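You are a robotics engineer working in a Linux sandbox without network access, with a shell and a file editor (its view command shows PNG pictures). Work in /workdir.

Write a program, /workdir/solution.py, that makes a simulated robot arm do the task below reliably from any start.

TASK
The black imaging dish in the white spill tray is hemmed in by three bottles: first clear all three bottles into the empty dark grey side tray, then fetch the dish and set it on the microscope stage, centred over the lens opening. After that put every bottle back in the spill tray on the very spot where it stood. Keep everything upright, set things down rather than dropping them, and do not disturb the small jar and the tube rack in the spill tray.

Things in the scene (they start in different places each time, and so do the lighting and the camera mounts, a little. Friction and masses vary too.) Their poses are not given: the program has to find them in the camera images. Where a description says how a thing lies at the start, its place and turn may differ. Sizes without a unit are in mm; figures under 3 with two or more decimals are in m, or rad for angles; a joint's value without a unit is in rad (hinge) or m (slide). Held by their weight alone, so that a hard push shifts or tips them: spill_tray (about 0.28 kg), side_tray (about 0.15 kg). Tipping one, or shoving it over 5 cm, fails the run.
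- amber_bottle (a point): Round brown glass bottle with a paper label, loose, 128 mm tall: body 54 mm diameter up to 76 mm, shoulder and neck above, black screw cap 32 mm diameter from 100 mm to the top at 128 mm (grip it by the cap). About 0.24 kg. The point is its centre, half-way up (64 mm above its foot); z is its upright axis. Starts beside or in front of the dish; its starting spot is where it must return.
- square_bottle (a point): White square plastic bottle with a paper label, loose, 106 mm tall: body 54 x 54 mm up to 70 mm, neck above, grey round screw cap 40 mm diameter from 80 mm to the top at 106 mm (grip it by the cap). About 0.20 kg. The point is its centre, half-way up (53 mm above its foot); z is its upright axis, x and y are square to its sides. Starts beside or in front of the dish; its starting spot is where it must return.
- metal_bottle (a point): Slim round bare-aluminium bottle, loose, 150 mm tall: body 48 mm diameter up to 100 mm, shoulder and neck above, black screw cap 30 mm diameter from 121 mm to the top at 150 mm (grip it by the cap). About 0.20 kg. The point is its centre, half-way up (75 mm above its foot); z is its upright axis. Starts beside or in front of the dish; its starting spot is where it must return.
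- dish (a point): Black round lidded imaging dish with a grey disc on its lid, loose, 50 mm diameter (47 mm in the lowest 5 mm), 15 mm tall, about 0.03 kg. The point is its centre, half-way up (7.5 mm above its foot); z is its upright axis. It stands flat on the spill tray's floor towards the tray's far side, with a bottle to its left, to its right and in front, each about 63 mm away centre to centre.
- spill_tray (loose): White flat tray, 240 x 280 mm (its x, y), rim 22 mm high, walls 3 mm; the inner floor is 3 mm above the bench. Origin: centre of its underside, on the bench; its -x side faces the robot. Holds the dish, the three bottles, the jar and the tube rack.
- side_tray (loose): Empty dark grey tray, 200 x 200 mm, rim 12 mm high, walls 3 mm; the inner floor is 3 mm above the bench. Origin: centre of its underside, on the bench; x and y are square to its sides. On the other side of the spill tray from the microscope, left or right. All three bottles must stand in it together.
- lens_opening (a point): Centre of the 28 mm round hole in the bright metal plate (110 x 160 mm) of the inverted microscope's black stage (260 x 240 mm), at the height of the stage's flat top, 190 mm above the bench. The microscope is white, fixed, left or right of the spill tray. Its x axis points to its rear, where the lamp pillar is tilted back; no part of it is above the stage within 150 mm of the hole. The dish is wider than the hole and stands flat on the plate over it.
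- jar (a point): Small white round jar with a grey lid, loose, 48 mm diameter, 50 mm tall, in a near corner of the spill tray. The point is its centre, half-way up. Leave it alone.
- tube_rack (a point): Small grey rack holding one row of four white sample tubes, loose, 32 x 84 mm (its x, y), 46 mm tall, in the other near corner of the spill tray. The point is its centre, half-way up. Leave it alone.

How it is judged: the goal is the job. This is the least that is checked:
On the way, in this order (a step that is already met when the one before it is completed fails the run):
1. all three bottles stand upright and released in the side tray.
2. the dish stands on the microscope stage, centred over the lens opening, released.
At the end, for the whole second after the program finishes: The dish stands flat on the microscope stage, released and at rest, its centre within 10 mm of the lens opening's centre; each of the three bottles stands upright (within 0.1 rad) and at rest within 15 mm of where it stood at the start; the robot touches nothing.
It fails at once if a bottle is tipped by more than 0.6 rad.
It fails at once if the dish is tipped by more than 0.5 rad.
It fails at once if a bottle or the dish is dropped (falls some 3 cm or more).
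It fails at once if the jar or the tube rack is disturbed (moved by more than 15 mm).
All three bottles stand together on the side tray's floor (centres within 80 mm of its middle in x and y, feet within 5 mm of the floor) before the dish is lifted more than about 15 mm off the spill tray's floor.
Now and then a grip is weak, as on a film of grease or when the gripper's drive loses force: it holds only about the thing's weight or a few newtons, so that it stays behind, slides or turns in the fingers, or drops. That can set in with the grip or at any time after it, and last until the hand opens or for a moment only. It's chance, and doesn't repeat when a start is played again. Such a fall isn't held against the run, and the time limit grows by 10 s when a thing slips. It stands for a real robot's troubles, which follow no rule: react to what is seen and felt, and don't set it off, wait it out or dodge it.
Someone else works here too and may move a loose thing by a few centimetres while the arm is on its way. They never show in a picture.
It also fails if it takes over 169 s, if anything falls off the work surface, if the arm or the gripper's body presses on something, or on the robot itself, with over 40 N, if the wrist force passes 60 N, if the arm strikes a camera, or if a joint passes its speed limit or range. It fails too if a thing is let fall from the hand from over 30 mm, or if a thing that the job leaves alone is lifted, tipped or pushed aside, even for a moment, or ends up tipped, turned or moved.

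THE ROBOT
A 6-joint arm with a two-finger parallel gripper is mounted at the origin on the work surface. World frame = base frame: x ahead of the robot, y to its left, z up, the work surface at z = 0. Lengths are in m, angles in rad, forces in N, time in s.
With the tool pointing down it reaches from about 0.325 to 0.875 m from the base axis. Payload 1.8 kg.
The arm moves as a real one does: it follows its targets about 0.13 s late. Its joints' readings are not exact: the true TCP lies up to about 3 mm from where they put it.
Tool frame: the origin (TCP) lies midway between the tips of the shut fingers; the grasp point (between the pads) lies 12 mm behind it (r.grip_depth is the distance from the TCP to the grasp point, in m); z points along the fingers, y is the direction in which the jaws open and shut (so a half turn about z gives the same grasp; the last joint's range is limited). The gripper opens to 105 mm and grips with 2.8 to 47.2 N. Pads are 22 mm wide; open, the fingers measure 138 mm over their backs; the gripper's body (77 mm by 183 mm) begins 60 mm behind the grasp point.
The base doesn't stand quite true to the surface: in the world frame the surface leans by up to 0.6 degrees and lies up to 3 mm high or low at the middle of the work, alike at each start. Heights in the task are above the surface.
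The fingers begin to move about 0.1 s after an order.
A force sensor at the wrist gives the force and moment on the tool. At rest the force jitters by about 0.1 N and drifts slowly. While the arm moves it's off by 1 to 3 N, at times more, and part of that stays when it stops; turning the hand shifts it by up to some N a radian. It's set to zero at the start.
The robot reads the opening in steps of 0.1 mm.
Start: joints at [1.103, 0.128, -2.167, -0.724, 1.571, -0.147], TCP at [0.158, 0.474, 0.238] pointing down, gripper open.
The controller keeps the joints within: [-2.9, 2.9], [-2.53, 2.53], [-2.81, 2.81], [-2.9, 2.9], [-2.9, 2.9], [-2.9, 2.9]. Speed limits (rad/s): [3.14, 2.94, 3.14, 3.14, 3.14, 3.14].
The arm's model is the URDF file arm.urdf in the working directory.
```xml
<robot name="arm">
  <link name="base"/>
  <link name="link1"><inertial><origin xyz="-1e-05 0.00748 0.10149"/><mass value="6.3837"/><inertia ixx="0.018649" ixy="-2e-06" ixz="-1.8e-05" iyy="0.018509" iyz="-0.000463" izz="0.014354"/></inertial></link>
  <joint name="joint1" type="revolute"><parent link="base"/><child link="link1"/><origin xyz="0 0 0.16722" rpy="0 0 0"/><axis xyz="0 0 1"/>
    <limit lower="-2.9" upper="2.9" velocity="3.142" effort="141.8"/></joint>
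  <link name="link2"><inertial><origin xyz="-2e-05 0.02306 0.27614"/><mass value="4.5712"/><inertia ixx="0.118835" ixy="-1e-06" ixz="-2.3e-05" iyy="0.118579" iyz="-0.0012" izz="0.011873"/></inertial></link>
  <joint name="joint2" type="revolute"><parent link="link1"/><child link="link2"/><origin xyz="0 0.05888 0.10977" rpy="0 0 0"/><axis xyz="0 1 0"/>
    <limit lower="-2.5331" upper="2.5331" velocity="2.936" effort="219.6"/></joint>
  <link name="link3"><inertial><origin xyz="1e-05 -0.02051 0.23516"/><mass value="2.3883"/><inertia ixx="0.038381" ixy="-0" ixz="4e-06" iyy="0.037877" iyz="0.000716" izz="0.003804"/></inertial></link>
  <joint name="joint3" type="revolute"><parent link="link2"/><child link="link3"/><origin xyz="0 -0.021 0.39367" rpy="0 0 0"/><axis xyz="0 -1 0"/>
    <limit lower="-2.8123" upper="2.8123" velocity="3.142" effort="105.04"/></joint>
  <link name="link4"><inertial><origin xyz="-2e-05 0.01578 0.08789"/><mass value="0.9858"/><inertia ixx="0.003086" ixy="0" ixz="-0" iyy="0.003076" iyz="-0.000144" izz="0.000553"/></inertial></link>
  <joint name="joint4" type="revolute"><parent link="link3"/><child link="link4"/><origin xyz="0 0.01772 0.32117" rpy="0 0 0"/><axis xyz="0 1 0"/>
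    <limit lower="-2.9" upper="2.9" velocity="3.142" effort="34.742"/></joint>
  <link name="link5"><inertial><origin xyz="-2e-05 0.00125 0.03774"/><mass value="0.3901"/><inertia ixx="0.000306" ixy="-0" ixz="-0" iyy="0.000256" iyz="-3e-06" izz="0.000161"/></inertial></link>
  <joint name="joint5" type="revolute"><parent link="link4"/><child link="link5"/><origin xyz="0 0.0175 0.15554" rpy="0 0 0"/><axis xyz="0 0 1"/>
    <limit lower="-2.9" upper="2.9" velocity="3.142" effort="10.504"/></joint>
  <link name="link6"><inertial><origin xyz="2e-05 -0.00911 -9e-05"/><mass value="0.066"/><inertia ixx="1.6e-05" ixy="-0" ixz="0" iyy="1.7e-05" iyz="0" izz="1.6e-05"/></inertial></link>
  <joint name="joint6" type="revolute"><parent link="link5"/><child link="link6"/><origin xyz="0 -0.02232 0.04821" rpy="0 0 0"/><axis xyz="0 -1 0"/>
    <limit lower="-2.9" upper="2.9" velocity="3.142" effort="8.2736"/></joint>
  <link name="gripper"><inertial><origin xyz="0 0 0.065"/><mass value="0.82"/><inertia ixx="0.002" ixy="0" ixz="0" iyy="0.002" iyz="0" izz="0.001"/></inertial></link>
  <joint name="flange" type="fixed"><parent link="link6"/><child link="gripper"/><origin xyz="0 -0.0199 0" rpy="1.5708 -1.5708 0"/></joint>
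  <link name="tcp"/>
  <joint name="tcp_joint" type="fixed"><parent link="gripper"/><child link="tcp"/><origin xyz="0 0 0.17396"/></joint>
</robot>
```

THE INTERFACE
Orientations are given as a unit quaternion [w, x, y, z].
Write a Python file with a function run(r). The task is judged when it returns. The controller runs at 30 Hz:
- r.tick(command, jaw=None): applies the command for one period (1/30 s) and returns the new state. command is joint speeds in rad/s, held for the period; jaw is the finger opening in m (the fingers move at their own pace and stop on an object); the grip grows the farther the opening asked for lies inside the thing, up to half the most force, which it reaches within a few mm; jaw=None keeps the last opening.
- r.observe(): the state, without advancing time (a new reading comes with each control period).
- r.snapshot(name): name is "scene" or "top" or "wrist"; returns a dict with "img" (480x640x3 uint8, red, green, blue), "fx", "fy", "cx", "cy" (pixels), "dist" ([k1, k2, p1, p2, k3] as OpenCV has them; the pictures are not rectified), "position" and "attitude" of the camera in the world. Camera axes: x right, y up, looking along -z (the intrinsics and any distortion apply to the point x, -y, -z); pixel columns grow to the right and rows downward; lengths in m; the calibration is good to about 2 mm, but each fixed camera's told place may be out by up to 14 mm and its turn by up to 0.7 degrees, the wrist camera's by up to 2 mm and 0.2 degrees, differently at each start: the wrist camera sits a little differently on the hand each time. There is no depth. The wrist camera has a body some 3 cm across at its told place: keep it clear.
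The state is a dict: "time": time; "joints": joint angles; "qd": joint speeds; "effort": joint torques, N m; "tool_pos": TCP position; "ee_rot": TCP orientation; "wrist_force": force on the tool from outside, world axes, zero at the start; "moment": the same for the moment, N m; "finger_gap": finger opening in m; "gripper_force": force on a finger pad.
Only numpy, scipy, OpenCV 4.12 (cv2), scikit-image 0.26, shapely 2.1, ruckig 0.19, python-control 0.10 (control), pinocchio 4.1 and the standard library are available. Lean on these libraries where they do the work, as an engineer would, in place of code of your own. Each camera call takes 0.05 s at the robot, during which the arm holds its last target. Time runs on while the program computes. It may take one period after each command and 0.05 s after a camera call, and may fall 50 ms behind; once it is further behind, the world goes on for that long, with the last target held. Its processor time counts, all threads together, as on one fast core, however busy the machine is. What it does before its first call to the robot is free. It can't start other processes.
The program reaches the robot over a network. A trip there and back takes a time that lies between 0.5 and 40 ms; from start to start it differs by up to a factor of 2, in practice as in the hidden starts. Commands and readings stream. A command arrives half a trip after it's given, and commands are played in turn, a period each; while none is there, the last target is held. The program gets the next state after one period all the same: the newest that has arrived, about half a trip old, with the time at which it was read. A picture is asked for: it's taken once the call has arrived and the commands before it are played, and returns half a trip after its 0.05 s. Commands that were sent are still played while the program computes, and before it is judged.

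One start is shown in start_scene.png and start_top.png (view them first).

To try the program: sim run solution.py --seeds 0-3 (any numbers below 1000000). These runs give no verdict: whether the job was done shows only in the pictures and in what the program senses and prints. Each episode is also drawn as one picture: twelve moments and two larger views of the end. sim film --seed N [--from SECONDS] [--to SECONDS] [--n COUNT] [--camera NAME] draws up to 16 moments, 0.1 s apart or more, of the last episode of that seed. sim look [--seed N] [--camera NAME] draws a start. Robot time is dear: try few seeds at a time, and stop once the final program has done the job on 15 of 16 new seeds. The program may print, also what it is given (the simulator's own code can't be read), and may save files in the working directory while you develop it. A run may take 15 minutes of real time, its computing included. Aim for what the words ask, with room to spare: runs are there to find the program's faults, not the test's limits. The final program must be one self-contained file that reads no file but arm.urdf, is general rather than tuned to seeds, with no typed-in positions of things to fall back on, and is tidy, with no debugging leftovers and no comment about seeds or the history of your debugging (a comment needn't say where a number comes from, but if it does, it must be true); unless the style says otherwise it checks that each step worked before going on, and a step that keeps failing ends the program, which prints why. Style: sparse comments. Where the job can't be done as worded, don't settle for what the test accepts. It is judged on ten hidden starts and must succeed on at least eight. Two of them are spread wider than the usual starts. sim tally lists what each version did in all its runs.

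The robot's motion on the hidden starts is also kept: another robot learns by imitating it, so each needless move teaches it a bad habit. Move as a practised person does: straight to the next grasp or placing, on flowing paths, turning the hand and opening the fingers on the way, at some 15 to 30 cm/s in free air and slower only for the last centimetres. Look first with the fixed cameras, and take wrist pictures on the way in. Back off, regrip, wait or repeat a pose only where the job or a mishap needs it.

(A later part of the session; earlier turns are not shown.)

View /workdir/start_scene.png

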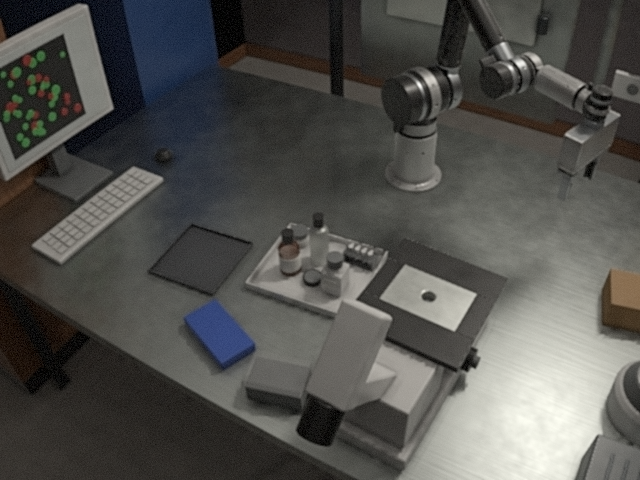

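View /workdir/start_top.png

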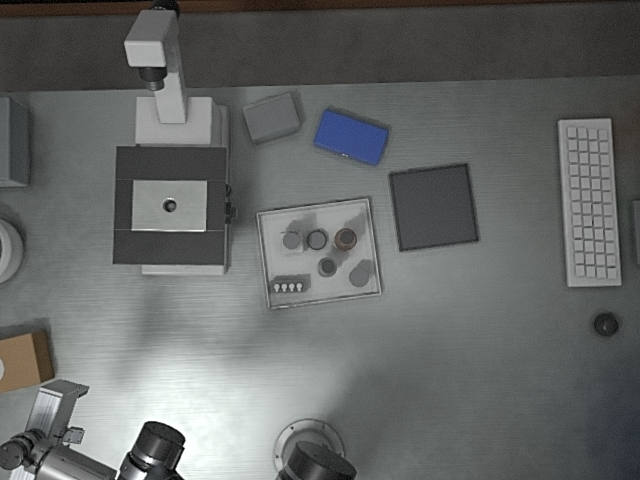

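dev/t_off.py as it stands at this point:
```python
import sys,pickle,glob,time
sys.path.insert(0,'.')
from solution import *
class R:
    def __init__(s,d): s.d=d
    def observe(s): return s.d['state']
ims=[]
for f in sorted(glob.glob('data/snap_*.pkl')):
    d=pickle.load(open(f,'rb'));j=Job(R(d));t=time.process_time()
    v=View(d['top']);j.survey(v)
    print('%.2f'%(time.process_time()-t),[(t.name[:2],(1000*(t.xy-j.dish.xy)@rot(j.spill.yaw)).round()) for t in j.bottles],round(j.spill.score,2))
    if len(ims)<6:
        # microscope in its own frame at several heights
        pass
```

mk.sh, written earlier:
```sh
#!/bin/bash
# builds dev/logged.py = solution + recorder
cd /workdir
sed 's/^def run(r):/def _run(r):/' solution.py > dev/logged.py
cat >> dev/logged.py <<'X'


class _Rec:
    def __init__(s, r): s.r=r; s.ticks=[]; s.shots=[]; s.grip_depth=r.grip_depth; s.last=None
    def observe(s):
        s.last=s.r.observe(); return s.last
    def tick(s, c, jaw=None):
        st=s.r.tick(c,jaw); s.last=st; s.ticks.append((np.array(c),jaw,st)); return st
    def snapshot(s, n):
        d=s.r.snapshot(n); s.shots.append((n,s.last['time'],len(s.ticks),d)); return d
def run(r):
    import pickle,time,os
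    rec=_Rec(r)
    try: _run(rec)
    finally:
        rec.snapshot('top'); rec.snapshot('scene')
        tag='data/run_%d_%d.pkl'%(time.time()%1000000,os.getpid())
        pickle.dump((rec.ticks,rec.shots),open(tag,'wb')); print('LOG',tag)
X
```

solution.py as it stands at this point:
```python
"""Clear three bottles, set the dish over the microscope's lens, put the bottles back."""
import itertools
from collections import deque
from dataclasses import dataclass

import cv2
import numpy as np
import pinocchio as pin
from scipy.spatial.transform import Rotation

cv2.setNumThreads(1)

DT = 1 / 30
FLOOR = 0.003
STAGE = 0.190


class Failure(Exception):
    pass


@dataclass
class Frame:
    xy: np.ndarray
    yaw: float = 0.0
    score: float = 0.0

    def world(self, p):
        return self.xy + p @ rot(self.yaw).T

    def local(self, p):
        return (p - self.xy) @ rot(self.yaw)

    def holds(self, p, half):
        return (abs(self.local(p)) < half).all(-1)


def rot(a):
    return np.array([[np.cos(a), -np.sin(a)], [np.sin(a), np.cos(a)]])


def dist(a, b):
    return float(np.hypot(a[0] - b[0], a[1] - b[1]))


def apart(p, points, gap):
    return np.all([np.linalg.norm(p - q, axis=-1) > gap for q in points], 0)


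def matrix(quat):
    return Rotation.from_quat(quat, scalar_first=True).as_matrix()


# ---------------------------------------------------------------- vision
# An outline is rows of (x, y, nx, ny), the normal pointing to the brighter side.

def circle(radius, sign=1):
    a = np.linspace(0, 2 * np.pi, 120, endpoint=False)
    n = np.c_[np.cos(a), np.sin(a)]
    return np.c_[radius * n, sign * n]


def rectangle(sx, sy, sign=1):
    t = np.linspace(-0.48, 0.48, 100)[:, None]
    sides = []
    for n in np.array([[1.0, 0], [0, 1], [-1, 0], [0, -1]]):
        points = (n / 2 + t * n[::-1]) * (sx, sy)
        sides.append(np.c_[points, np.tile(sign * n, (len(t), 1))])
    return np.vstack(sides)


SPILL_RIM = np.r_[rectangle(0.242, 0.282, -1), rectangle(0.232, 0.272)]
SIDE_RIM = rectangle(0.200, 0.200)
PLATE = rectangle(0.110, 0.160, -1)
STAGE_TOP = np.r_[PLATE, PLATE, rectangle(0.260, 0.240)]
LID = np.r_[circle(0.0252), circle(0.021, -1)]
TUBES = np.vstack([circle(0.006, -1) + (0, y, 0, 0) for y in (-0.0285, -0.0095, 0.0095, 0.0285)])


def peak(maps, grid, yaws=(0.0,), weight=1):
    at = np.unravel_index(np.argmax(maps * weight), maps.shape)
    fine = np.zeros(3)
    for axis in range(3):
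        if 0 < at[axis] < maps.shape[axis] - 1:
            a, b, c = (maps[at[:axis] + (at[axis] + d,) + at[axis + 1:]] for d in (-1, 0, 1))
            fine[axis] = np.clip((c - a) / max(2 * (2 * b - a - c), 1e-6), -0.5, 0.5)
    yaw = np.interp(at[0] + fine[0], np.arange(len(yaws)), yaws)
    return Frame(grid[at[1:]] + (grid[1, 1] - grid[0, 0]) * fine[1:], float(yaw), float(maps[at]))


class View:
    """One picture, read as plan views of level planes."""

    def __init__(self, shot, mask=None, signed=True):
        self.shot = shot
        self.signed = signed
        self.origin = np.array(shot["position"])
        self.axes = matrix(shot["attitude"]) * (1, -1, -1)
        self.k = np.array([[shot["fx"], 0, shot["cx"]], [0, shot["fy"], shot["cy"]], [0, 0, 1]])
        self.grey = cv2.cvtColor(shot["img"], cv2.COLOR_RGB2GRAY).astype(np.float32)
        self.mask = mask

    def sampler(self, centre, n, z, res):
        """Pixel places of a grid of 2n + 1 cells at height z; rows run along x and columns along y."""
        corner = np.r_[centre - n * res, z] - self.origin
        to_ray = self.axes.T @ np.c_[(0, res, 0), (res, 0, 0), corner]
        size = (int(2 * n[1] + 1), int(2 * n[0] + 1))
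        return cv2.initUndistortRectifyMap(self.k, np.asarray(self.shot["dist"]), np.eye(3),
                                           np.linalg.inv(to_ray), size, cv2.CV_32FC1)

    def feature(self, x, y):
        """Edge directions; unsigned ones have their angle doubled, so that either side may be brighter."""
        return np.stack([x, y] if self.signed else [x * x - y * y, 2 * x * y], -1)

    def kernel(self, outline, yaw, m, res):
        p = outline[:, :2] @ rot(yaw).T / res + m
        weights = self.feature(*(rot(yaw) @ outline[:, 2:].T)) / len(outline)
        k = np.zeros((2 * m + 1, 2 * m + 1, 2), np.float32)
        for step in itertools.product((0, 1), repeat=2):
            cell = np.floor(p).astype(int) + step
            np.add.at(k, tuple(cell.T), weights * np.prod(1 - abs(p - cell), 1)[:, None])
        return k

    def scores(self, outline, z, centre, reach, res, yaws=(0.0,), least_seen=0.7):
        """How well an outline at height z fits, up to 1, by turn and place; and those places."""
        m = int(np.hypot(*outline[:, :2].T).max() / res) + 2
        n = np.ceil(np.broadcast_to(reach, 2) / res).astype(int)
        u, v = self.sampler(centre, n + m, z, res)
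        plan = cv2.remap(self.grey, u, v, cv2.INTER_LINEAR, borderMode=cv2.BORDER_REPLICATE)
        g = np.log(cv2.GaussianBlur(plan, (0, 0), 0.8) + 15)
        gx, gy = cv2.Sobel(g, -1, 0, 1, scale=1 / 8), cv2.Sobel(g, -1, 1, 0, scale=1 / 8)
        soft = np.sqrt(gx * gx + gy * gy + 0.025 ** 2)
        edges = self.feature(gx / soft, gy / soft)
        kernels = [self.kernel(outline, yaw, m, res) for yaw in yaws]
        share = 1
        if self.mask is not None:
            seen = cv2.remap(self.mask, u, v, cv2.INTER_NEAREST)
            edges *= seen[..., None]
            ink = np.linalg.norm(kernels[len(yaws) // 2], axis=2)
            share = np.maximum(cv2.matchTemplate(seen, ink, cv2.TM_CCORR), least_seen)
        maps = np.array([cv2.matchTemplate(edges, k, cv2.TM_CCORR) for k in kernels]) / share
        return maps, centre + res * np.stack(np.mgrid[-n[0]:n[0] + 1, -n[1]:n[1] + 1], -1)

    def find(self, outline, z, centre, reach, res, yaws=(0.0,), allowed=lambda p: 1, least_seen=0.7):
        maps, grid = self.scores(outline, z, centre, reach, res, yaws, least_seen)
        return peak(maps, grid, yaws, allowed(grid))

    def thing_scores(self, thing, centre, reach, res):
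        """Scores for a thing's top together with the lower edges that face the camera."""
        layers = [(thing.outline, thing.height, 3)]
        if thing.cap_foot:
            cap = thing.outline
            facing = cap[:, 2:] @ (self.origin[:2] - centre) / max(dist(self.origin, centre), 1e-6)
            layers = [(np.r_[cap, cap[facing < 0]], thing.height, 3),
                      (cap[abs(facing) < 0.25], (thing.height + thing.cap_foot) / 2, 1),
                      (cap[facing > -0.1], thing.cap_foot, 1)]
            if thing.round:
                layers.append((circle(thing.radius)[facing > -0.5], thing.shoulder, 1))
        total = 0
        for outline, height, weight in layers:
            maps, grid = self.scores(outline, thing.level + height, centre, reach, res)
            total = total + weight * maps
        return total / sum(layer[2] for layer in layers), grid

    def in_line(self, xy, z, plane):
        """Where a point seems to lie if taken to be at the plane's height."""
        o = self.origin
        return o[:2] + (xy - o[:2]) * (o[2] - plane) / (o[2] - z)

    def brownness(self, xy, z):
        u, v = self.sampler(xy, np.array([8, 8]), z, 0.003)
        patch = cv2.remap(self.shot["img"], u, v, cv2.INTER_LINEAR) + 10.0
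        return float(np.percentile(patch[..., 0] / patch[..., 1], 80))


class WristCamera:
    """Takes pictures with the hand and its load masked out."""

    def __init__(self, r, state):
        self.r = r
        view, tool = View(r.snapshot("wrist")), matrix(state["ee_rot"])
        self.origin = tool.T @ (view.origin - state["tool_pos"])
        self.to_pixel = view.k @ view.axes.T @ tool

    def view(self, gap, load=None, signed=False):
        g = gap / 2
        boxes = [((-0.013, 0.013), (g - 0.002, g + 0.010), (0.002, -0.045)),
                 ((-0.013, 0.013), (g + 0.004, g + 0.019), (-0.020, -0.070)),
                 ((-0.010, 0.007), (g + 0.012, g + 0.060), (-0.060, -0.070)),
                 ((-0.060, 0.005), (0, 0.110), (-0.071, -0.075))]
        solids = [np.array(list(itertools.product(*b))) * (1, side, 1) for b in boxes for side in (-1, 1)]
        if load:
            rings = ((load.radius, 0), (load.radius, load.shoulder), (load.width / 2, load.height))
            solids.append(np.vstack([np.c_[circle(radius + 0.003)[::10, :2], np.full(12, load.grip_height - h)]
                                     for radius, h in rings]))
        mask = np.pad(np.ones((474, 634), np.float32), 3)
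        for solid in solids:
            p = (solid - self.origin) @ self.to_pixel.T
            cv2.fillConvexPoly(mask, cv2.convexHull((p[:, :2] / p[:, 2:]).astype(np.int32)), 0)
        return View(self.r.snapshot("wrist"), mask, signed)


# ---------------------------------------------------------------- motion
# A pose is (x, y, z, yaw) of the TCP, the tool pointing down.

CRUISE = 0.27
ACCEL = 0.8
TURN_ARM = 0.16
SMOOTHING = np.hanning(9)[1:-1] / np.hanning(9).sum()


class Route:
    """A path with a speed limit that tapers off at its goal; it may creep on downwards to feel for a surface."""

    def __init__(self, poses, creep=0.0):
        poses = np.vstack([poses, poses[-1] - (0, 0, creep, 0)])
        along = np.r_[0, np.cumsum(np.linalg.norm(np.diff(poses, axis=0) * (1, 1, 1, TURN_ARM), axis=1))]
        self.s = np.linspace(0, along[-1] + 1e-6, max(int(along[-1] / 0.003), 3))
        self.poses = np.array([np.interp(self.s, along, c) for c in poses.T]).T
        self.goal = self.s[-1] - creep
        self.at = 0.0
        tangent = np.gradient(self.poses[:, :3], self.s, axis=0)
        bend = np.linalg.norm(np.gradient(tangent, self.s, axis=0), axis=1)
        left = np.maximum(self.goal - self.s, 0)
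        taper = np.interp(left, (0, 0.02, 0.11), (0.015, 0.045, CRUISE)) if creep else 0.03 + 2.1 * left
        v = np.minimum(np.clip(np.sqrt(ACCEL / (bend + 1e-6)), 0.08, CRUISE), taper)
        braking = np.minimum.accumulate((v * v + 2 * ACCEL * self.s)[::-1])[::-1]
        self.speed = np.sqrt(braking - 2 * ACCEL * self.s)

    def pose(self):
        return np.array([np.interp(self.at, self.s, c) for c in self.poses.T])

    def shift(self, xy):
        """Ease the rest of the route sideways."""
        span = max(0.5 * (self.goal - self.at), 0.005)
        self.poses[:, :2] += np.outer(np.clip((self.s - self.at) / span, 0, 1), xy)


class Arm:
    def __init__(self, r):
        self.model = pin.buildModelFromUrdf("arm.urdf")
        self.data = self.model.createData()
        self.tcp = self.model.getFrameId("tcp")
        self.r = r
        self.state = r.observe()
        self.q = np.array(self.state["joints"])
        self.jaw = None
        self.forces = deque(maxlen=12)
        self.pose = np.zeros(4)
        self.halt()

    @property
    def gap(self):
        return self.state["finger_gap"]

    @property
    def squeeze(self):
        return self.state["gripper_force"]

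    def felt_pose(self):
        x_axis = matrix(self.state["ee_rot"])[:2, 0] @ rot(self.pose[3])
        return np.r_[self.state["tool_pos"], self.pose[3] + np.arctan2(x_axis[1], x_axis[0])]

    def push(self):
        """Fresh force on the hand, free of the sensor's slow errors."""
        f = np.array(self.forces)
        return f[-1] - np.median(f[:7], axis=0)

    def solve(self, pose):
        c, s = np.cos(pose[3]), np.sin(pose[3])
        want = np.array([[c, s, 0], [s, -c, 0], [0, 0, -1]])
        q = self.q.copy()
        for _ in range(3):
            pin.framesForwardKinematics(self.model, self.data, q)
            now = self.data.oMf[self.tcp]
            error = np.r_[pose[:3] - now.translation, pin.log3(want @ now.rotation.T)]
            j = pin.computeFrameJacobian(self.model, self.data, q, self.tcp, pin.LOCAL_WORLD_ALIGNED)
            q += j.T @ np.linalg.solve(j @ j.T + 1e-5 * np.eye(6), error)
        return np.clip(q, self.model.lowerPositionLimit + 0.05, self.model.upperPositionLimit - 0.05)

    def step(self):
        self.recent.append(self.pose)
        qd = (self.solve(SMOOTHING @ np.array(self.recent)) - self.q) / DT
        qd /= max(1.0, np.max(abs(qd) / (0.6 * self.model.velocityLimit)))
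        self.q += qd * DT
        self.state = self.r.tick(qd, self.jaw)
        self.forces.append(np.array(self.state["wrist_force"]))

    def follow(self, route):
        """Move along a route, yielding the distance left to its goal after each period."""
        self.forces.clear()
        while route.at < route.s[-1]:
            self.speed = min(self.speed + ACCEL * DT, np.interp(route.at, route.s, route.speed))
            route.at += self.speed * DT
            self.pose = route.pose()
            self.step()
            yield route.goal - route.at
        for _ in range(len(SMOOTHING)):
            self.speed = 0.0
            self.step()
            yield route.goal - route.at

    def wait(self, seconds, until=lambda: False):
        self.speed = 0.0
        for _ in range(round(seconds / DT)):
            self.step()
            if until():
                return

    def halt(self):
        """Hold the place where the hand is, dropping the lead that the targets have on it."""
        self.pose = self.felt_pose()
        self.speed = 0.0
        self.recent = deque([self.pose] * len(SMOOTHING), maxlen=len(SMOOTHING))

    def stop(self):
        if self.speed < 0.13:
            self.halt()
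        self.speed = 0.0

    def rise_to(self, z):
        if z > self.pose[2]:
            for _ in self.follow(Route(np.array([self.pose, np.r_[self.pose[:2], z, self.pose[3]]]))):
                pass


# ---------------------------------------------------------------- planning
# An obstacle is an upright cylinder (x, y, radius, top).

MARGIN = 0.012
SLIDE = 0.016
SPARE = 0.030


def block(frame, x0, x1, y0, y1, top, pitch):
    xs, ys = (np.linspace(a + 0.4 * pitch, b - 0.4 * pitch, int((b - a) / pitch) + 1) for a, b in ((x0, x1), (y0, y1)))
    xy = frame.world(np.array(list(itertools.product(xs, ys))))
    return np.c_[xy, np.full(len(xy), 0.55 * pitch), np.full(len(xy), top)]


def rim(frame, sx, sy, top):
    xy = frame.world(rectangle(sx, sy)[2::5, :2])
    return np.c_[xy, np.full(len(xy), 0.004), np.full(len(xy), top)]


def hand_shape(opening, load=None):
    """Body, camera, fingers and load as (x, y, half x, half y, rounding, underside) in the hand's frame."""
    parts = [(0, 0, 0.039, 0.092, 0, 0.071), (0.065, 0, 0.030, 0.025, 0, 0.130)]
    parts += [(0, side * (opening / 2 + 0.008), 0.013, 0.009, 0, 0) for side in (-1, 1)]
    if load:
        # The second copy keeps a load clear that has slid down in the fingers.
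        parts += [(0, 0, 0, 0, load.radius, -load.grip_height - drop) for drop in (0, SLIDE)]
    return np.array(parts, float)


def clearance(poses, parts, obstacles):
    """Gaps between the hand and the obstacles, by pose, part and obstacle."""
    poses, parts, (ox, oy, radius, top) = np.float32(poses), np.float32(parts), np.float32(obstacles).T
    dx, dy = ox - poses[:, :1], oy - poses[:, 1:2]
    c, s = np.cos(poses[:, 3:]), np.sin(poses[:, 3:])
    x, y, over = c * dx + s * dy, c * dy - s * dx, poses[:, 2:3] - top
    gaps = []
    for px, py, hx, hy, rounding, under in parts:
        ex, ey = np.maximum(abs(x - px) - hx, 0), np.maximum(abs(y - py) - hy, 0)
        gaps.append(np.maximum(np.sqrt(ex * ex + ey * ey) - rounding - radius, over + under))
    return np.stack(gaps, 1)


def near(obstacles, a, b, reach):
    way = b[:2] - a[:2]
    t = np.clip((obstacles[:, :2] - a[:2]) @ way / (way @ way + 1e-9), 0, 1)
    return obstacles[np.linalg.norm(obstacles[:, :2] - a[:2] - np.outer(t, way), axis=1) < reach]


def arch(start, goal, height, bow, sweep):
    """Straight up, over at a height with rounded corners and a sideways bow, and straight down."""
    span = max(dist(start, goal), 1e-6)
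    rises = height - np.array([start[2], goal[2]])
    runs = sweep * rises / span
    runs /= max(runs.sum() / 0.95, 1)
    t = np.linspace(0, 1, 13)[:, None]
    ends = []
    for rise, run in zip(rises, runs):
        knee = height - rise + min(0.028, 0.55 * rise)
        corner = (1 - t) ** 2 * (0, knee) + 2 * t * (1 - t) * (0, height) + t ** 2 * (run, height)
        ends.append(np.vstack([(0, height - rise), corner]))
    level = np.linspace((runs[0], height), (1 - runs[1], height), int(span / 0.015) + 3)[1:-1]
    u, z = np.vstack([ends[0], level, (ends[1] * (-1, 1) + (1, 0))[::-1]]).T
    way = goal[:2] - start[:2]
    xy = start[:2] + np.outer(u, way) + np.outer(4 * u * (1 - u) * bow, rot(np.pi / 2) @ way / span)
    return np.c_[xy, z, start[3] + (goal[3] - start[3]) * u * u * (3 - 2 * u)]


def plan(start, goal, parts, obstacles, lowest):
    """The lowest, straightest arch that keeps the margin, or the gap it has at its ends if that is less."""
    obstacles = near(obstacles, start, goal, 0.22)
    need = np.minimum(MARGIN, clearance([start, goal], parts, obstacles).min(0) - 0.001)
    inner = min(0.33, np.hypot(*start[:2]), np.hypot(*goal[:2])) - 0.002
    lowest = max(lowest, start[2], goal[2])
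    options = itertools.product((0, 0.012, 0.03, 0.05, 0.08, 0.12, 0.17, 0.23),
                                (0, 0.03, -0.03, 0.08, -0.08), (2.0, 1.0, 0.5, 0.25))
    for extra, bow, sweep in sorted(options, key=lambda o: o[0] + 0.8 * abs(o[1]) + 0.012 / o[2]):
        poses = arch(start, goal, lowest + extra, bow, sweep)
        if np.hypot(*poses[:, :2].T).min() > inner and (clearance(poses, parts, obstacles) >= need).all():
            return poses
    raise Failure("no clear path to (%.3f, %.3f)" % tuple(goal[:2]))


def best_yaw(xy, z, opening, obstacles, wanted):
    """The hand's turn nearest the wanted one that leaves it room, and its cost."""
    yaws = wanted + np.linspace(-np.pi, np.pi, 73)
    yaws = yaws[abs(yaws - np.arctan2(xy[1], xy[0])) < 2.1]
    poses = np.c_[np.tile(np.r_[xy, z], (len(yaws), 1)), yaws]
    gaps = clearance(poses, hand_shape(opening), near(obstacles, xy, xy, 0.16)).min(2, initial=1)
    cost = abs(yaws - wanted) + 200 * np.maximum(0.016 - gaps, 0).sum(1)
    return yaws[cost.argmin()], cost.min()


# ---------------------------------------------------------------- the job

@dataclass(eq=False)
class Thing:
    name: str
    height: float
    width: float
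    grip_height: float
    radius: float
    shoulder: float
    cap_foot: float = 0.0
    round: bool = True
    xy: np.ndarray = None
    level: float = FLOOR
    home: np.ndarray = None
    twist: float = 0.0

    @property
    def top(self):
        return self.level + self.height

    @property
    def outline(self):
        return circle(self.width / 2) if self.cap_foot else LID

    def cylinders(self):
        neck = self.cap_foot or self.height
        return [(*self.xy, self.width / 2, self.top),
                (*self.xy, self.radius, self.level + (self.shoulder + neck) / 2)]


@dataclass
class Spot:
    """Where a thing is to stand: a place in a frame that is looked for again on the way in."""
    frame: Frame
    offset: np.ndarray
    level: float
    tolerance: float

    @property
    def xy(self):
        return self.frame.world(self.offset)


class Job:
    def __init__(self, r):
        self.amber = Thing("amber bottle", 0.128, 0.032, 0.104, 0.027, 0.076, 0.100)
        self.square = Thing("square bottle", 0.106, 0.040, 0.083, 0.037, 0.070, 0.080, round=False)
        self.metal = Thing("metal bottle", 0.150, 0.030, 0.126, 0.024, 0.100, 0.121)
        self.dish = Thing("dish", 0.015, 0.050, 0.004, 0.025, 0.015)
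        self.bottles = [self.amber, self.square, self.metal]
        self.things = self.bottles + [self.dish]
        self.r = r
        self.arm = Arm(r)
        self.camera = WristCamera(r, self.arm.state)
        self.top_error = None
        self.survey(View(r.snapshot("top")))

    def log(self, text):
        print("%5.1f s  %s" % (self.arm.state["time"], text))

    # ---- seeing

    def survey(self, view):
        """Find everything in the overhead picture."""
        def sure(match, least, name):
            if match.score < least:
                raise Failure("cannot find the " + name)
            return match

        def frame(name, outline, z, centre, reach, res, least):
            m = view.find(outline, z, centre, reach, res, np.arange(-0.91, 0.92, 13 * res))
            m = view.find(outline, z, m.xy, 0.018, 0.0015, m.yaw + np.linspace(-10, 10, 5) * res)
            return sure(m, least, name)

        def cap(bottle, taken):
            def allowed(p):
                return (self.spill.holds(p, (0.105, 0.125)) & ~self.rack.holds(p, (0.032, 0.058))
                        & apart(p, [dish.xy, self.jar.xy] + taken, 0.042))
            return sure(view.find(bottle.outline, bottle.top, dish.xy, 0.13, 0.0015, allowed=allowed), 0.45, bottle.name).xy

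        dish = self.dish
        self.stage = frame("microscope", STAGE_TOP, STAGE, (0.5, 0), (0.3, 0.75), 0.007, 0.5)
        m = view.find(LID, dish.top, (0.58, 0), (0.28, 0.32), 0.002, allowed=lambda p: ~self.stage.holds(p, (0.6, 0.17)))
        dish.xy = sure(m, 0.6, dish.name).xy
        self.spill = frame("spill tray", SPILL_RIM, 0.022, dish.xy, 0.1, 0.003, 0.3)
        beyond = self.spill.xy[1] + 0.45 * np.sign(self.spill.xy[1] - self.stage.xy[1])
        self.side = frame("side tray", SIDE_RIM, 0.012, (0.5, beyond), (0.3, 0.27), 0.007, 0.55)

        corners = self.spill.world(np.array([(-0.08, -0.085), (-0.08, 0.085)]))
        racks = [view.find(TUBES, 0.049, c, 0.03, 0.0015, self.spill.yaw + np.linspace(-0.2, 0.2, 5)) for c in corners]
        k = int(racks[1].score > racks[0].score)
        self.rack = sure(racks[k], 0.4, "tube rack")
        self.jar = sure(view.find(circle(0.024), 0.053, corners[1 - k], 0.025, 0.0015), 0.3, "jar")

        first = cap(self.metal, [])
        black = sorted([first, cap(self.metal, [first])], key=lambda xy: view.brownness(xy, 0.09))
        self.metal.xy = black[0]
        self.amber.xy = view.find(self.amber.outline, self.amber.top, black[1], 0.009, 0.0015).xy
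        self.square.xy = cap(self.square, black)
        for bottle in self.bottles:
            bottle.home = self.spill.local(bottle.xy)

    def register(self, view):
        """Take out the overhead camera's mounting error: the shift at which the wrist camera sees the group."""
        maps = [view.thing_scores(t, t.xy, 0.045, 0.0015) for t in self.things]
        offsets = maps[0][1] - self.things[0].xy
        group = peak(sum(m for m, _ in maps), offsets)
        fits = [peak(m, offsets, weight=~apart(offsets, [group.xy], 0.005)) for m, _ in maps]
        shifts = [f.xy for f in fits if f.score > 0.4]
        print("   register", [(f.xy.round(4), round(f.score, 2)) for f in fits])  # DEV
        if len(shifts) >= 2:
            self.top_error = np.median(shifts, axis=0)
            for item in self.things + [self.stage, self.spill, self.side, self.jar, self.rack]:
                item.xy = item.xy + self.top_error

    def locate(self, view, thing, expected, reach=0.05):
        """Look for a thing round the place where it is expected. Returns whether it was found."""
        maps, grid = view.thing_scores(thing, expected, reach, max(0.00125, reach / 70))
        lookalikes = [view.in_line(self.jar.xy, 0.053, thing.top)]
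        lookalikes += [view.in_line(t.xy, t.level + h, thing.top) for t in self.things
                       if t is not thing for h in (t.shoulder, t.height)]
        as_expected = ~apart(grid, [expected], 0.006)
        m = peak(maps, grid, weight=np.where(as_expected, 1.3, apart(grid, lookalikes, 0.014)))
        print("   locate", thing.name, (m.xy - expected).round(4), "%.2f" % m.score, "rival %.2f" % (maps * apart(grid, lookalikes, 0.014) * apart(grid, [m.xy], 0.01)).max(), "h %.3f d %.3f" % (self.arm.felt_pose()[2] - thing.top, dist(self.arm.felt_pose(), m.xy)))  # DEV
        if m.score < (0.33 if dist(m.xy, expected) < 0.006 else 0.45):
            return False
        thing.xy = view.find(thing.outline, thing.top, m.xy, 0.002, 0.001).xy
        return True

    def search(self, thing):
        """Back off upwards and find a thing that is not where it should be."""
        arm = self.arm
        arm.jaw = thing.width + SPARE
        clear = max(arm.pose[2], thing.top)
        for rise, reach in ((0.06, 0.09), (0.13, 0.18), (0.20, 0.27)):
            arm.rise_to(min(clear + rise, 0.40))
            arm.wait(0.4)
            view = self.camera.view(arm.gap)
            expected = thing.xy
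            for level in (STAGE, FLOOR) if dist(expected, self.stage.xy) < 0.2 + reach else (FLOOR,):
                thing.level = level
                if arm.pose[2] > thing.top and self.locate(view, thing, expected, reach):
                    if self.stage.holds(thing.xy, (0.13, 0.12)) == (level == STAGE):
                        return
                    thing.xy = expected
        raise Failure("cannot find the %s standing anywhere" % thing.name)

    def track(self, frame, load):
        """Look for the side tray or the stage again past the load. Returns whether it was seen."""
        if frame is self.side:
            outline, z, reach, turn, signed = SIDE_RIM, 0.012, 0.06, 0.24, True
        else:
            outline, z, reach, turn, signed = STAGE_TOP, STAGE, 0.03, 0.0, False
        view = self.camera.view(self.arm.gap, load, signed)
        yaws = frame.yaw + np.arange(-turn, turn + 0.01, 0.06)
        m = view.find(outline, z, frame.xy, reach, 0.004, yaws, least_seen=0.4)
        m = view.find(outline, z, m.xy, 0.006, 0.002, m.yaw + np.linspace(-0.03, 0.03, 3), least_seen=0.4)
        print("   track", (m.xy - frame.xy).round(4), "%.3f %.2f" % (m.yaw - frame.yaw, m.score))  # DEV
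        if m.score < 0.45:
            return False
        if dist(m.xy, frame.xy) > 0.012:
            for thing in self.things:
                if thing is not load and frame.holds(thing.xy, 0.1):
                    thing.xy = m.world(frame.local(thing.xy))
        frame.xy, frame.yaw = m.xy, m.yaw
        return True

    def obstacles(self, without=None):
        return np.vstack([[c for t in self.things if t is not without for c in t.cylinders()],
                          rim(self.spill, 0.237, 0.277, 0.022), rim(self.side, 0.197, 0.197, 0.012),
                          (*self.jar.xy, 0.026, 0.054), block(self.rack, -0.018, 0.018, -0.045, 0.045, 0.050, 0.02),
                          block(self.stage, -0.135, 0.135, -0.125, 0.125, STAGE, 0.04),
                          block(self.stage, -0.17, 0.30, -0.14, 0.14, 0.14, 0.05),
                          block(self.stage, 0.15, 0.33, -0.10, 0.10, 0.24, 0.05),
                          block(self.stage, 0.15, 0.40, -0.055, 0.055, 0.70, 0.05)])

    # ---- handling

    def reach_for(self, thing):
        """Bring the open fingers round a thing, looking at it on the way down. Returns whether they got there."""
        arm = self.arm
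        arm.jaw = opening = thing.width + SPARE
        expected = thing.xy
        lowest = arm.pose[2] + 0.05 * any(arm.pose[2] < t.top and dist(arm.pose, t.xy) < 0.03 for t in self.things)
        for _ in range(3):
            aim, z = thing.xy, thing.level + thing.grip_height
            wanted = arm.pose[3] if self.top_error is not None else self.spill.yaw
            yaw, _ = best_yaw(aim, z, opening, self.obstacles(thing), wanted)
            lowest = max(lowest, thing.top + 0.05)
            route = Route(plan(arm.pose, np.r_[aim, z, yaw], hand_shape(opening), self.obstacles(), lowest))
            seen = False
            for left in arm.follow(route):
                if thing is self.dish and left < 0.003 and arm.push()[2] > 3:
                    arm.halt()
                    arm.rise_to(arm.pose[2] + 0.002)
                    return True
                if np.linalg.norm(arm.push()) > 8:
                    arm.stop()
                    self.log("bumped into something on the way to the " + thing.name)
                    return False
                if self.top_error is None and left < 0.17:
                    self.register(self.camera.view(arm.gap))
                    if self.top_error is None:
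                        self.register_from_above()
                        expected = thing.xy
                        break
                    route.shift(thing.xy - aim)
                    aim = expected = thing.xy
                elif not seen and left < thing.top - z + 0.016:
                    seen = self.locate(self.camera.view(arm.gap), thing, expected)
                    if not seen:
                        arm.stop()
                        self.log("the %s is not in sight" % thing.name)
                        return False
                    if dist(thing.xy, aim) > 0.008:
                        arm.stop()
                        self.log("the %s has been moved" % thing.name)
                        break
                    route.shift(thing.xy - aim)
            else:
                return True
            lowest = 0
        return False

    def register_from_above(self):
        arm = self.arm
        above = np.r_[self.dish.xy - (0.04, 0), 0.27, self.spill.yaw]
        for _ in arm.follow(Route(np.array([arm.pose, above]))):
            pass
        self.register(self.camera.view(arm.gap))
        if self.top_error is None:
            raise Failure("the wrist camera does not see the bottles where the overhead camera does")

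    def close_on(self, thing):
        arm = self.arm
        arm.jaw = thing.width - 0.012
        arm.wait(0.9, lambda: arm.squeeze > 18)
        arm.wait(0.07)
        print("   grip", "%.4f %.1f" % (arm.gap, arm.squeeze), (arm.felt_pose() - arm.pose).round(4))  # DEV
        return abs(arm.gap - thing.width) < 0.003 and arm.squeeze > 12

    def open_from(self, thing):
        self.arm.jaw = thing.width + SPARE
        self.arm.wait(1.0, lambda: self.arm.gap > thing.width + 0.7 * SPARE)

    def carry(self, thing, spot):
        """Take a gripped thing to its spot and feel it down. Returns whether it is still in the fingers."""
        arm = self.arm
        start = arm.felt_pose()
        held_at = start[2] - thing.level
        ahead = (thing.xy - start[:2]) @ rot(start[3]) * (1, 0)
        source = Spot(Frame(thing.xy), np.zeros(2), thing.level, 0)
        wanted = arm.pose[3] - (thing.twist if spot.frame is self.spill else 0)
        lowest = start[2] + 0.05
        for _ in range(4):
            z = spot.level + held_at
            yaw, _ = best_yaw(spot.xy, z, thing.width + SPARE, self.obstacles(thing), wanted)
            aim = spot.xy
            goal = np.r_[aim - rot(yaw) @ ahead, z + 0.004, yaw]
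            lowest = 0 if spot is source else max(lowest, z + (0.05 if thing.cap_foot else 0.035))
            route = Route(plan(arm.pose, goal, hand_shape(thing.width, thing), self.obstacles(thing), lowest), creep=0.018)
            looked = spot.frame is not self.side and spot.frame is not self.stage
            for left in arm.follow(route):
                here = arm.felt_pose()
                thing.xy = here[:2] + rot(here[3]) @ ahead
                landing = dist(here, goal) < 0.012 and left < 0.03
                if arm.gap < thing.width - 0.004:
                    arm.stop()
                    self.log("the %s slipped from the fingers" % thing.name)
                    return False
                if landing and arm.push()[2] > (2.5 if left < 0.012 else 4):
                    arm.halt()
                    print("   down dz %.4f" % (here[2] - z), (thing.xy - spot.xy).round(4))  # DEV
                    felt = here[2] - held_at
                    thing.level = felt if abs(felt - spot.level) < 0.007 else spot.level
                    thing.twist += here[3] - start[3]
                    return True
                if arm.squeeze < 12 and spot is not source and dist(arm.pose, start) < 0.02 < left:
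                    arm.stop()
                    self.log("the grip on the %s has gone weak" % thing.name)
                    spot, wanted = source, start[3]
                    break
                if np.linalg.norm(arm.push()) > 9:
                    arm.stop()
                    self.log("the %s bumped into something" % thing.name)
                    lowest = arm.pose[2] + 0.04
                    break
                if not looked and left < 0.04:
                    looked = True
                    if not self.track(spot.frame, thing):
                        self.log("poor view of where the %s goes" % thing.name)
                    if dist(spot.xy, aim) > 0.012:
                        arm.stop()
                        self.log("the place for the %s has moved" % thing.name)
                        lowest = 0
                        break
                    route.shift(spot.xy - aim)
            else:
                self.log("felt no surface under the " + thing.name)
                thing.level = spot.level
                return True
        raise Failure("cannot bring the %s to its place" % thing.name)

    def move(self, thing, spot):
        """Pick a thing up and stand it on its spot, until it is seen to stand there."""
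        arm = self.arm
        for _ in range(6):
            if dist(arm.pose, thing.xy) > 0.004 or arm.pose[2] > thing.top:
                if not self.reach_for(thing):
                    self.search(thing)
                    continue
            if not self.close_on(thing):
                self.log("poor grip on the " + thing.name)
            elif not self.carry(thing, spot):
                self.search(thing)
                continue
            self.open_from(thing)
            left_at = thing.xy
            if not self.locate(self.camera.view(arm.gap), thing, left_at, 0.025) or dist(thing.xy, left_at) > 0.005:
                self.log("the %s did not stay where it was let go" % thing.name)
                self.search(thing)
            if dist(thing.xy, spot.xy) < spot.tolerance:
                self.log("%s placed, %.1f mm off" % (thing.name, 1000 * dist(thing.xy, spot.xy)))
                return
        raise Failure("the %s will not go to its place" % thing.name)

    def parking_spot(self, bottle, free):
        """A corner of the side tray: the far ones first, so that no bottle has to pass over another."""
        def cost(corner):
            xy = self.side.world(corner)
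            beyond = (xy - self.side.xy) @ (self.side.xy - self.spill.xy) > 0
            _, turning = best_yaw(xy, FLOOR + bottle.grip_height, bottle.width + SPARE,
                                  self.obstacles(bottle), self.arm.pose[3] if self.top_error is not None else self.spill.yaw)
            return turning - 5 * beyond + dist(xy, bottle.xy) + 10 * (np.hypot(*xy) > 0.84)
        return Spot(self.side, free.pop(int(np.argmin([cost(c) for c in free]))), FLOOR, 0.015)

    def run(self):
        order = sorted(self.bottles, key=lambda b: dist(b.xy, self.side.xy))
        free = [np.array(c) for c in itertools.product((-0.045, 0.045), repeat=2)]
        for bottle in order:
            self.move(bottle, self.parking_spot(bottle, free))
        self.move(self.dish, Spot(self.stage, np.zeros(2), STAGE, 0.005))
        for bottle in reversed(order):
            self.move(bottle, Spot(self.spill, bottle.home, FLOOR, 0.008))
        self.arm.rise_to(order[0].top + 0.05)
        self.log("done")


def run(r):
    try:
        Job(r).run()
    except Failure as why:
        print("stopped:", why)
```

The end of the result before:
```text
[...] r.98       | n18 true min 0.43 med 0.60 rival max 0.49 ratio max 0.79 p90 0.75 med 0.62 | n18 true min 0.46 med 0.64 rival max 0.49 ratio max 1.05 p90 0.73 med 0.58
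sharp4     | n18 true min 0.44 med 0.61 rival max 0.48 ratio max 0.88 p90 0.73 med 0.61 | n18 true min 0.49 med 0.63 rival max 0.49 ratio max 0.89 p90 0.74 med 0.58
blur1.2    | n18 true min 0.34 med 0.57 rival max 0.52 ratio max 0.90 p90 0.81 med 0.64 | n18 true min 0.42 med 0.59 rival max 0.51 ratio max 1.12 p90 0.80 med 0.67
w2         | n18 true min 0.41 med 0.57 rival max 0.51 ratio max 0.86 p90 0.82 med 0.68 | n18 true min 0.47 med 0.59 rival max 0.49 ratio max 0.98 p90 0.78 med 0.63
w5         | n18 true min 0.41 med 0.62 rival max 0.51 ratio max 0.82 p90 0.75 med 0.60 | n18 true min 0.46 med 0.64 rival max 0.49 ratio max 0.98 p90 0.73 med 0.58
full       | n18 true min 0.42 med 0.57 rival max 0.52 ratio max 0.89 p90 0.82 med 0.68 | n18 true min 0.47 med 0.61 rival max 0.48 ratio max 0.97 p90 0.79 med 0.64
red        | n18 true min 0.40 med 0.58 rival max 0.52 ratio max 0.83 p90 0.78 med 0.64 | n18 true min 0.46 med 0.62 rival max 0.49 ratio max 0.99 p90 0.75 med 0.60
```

```bash
cd /workdir; python - <<'E'
s=open('solution.py').read()
def rep(a,b,n=1):
    global s
    assert s.count(a)>=1,a
    s=s.replace(a,b)
rep("(0, 0), 0.8)","(0, 0), 0.6)")
rep("circle(self.width / 2) if","circle(0.49 * self.width) if")
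rep("thing.height, 3)","thing.height, 4)")
rep("np.where(as_expected, 1.3,","np.where(as_expected, 1.18,")
rep("    twist: float = 0.0\n","")
rep("        wanted = arm.pose[3] - (thing.twist if spot.frame is self.spill else 0)\n","")
rep("                    thing.twist += here[3] - start[3]\n","")
rep("self.obstacles(thing), wanted)\n            aim = spot.xy","self.obstacles(thing), arm.pose[3])\n            aim = spot.xy")
rep("spot, wanted = source, start[3]","spot = source")
rep('''    """The hand's turn nearest the wanted one that leaves it room, and its cost."""''','''    """The hand's turn nearest the wanted one, and not far from ahead, that leaves it room; and its cost."""''')
rep("cost = abs(yaws - wanted) + 200","cost = abs(yaws - wanted) + 0.6 * abs(yaws) + 200")
rep("(0, 0.012, 0.03, 0.05, 0.08, 0.12, 0.17, 0.23)","(0, 0.012, 0.03, 0.045, 0.07, 0.11, 0.16, 0.22)")
rep("o[0] + 0.8 * abs(o[1]) + 0.012 / o[2]","2 * o[0] + abs(o[1]) + 0.012 / o[2]")
# registration refines each thing
rep('''            for item in self.things + [self.stage, self.spill, self.side, self.jar, self.rack]:
                item.xy = item.xy + self.top_error
''','''            for frame in (self.stage, self.spill, self.side, self.jar, self.rack):
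                frame.xy = frame.xy + self.top_error
            for thing, fit in zip(self.things, fits):
                thing.xy = thing.xy + (fit.xy if fit.score > 0.5 else self.top_error)
                thing.home = thing.home + (0 if fit.score <= 0.5 else (fit.xy - self.top_error) @ rot(self.spill.yaw))
''')
rep('''        for bottle in self.bottles:
            bottle.home = self.spill.local(bottle.xy)
''','')
rep('''                thing.xy = thing.xy + (fit.xy if fit.score > 0.5 else self.top_error)
                thing.home = thing.home + (0 if fit.score <= 0.5 else (fit.xy - self.top_error) @ rot(self.spill.yaw))
''','''                thing.xy = thing.xy + (fit.xy if fit.score > 0.45 else self.top_error)
                thing.home = self.spill.local(thing.xy)
''')
rep('''                    route.shift(thing.xy - aim)
            else:
                return True
''','''                    route.shift(thing.xy - aim)
            else:
                return True
''')
# tracking
old=s[s.index("        if m.score < 0.45:\n            return False\n        if dist(m.xy, frame.xy) > 0.012"):s.index("    def obstacles(")]
rep(old,'''        if m.score > 0.5 and (frame is self.stage or m.score > 0.85 or dist(m.xy, frame.xy) > 0.012):
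            self.update(frame, m, load)
        return m.score > 0.5

    def glance_at_side_tray(self, load):
        view = View(self.r.snapshot("top"))
        view.origin[:2] += self.top_error
        m = view.find(SIDE_RIM, 0.012, self.side.xy, 0.06, 0.004, self.side.yaw + np.linspace(-0.24, 0.24, 9))
        print("   glance", (m.xy - self.side.xy).round(4), "%.2f" % m.score)  # DEV
        if m.score > 0.65 and dist(m.xy, self.side.xy) > 0.014:
            self.update(self.side, m, load)

    def update(self, frame, found, load):
        if frame is self.side and dist(found.xy, frame.xy) > 0.012:
            for thing in self.things:
                if thing is not load and frame.holds(thing.xy, 0.1):
                    thing.xy = found.world(frame.local(thing.xy))
        frame.xy, frame.yaw = found.xy, found.yaw

''')
rep('''        arm.jaw = thing.width - 0.012
        arm.wait(0.9,''','''        arm.jaw = thing.width - 0.012
        arm.step()
        if spot.frame is self.side and dist(thing.xy, self.side.xy) > 0.25:
            self.glance_at_side_tray(thing)
        arm.wait(0.7,''')
rep("def close_on(self, thing):","def close_on(self, thing, spot):")
rep("self.close_on(thing)","self.close_on(thing, spot)")
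# jaws change once clear
rep('''        arm.jaw = opening = thing.width + SPARE
        expected = thing.xy
        lowest = arm.pose[2] + 0.05 * any(arm.pose[2] < t.top and dist(arm.pose, t.xy) < 0.03 for t in self.things)
''','''        opening = thing.width + SPARE
        expected = thing.xy
        leaving = [t.top for t in self.things if arm.pose[2] < t.top and dist(arm.pose, t.xy) < 0.03]
        lowest = max(leaving, default=0) + 0.026
''')
rep('''            for left in arm.follow(route):
                if thing is self.dish and left < 0.003''','''            for left in arm.follow(route):
                if arm.state["tool_pos"][2] > max(leaving, default=0):
                    arm.jaw = opening
                if thing is self.dish and left < 0.007''')
rep("left < thing.top - z + 0.016","left < thing.top - z + 0.005")
rep('''                    if not seen:
                        arm.stop()''','''                    if not seen:
                        arm.freeze()''')
rep('''                        arm.stop()
                        self.log("the %s has been moved"''','''                        arm.freeze()
                        self.log("the %s has been moved"''')
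rep('''                        arm.stop()
                        self.log("the place for''','''                        arm.freeze()
                        self.log("the place for''')
rep('''    def halt(self):
        """Hold the place where the hand is, dropping the lead that the targets have on it."""
        self.pose = self.felt_pose()
        self.speed = 0.0
        self.recent = deque([self.pose] * len(SMOOTHING), maxlen=len(SMOOTHING))

    def stop(self):
''','''    def hold(self, pose):
        self.pose = pose
        self.speed = 0.0
        self.recent = deque([pose] * len(SMOOTHING), maxlen=len(SMOOTHING))

    def halt(self):
        """Stay where the hand is, dropping the lead that the targets have on it."""
        self.hold(self.felt_pose())

    def freeze(self):
        """Stay at the last target sent."""
        self.hold(SMOOTHING @ np.array(self.recent))

    def stop(self):
''')
rep('''                    if not self.track(spot.frame, thing):
                        self.log("poor view of where the %s goes" % thing.name)
''','''                    if not self.track(spot.frame, thing):
                        arm.freeze()
                        self.log("poor view of where the %s goes" % thing.name)
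                        arm.rise_to(arm.pose[2] + 0.05)
                        self.track(spot.frame, thing)
                        break
''')
rep("if dist(arm.pose, thing.xy) > 0.004 or arm.pose[2] > thing.top:","if dist(arm.pose, thing.xy) > 0.004 or arm.pose[2] > thing.level + thing.grip_height + 0.005:")
rep('''                    if self.stage.holds(thing.xy, (0.13, 0.12)) == (level == STAGE):
                        return
''','''                    if self.stage.holds(thing.xy, (0.13, 0.12)) == (level == STAGE):
                        in_tray = self.spill.holds(thing.xy, (0.12, 0.14)) or self.side.holds(thing.xy, 0.1)
                        thing.level = level if in_tray or level == STAGE else 0.0
                        return
''')
rep('''                    arm.halt()
                    arm.rise_to(arm.pose[2] + 0.002)''','''                    arm.halt()
                    print("   floor felt at", arm.pose.round(4))  # DEV
                    arm.rise_to(arm.pose[2] + 0.002)''')
open('solution.py','w').write(s)
E
python dev/t_off.py | head -30 | cut -c1-150; dev/mk.sh; sed 's/Thing("dish", 0.015, 0.050, 0.004/Thing("dish", 0.015, 0.050, -0.003/' dev/logged.py > dev/probe.py;  sim run dev/probe.py --seeds 4-5 > o.txt; grep -vE "locate|grip 0|down dz" o.txt; grep locate o.txt
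```

```text
seed 4: ran (40.07 s, 0.32 s of it while the program computed)
  peaks (forces smoothed over 0.04 s; joint_speed as a share of its limit): {'wrist_N': 18.63, 'joint_speed': 0.2}
  printed:
       register [(array([ 0.0104, -0.0031]), 0.69), (array([ 0.0094, -0.001 ]), 0.7), (array([ 0.0074, -0.0016]), 0.86), (array([ 0.009, -0.001]), 0.93)]
       glance [-0.0018 -0.0004] 0.98
       track [ 0.0034 -0.0084] 0.033 0.95
      9.4 s  square bottle placed, 4.1 mm off
       glance [-0.0063  0.0083] 0.97
       track [-0.003   0.0025] -0.007 0.97
     17.1 s  amber bottle placed, 2.5 mm off
       glance [-0.0034  0.0051] 0.96
       track [ 0.0029 -0.0026] -0.009 0.73
     25.1 s  metal bottle placed, 3.0 mm off
       floor felt at [ 0.6653 -0.0742  0.0031  0.1099]
       track [-0.0074 -0.0008] 0.030 0.92
     33.4 s  dish placed, 1.5 mm off
     33.8 s  bumped into something on the way to the metal bottle
    stopped: cannot find the metal bottle standing anywhere
    LOG data/run_219132_22955.pkl
seed 5: ran (41.29 s, 0.32 s of it while the program computed)
  peaks (forces smoothed over 0.04 s; joint_speed as a share of its limit): {'wrist_N': 23.92, 'joint_speed': 0.2}
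  printed:
       register [(array([-0.0006,  0.0026]), 0.56), (array([-0.001 ,  0.0037]), 0.77), (array([0.0004, 0.002 ]), 0.1), (array([0.0003, 0.0029]), 0.87)]
       glance [-0.0007 -0.0002] 0.98
       track [-0.0028 -0.0014] 0.024 0.88
      8.8 s  amber bottle placed, 1.2 mm off
       glance [0.0027 0.0009] 0.91
       track [-0.0024 -0.0004] -0.013 0.98
     17.2 s  square bottle placed, 1.6 mm off
       glance [0.0062 0.0011] 0.91
       track [0.0004 0.0014] 0.016 0.74
     25.9 s  metal bottle placed, 1.0 mm off
       floor felt at [ 0.6379  0.0037  0.0033 -0.4249]
       track [ 0.0061 -0.0037] 0.007 0.90
     34.6 s  dish placed, 2.4 mm off
     35.0 s  bumped into something on the way to the metal bottle
    stopped: cannot find the metal bottle standing anywhere
    LOG data/run_219134_22953.pkl
seed 4 drawn, picture: /workdir/pics/film_29_4.png
seed 5 drawn, picture: /workdir/pics/film_29_5.png
2 run
       locate square bottle [ 0.0011 -0.004 ] 0.81 rival 0.42 h 0.036 d 0.012
       locate square bottle [ 0.0013 -0.0013] 0.60 rival 0.41 h -0.023 d 0.002
       locate amber bottle [-0.001  -0.0014] 0.74 rival 0.36 h 0.039 d 0.023
       locate amber bottle [ 0.0005 -0.0013] 0.66 rival 0.34 h -0.024 d 0.001
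       locate metal bottle [ 0.0008 -0.0014] 0.77 rival 0.42 h 0.032 d 0.019
       locate metal bottle [ 0.0014 -0.0013] 0.75 rival 0.47 h -0.024 d 0.001
       locate dish [ 0.0018 -0.0028] 0.91 rival 0.44 h 0.033 d 0.003
       locate dish [ 0.0008 -0.001 ] 0.86 rival 0.39 h -0.015 d 0.002
       locate metal bottle [-0.09 -0.09] 0.00 rival 0.00 h 0.101 d 0.872
       locate metal bottle [-0.18 -0.18] 0.00 rival 0.00 h 0.172 d 0.974
       locate metal bottle [-0.2504  0.2651] 0.04 rival 0.04 h 0.242 d 0.573
       locate amber bottle [ 0.     -0.0022] 0.60 rival 0.37 h 0.033 d 0.009
       locate amber bottle [ 0. -0.] 0.59 rival 0.34 h -0.024 d 0.001
       locate square bottle [-0.     -0.0022] 0.78 rival 0.36 h 0.032 d 0.018
       locate square bottle [ 0.0008 -0.0009] 0.68 rival 0.39 h -0.023 d 0.001
       locate metal bottle [ 0.0014 -0.0028] 0.78 rival 0.40 h 0.030 d 0.022
       locate metal bottle [ 0.     -0.0004] 0.59 rival 0.31 h -0.024 d 0.001
       locate dish [ 0.0005 -0.0024] 0.93 rival 0.52 h 0.034 d 0.007
       locate dish [-0.0005 -0.0021] 0.82 rival 0.44 h -0.014 d 0.002
       locate metal bottle [-0.09 -0.09] 0.00 rival 0.00 h 0.096 d 0.743
       locate metal bottle [-0.18 -0.18] 0.00 rival 0.00 h 0.166 d 0.690
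       locate metal bottle [ 0.0423 -0.27  ] 0.04 rival 0.02 h 0.236 d 0.540
Traceback (most recent call last):
  File "/workdir/dev/t_off.py", line 9, in <module>
    d=pickle.load(open(f,'rb'));j=Job(R(d));t=time.process_time()
                                  ~~~^^^^^^
  File "/workdir/solution.py", line 479, in __init__
    self.camera = WristCamera(r, self.arm.state)
                  ~~~~~~~~~~~^^^^^^^^^^^^^^^^^^^
  File "/workdir/solution.py", line 181, in __init__
    view, tool = View(r.snapshot("wrist")), matrix(state["ee_rot"])
                      ^^^^^^^^^^
AttributeError: 'R' object has no attribute 'snapshot'
```

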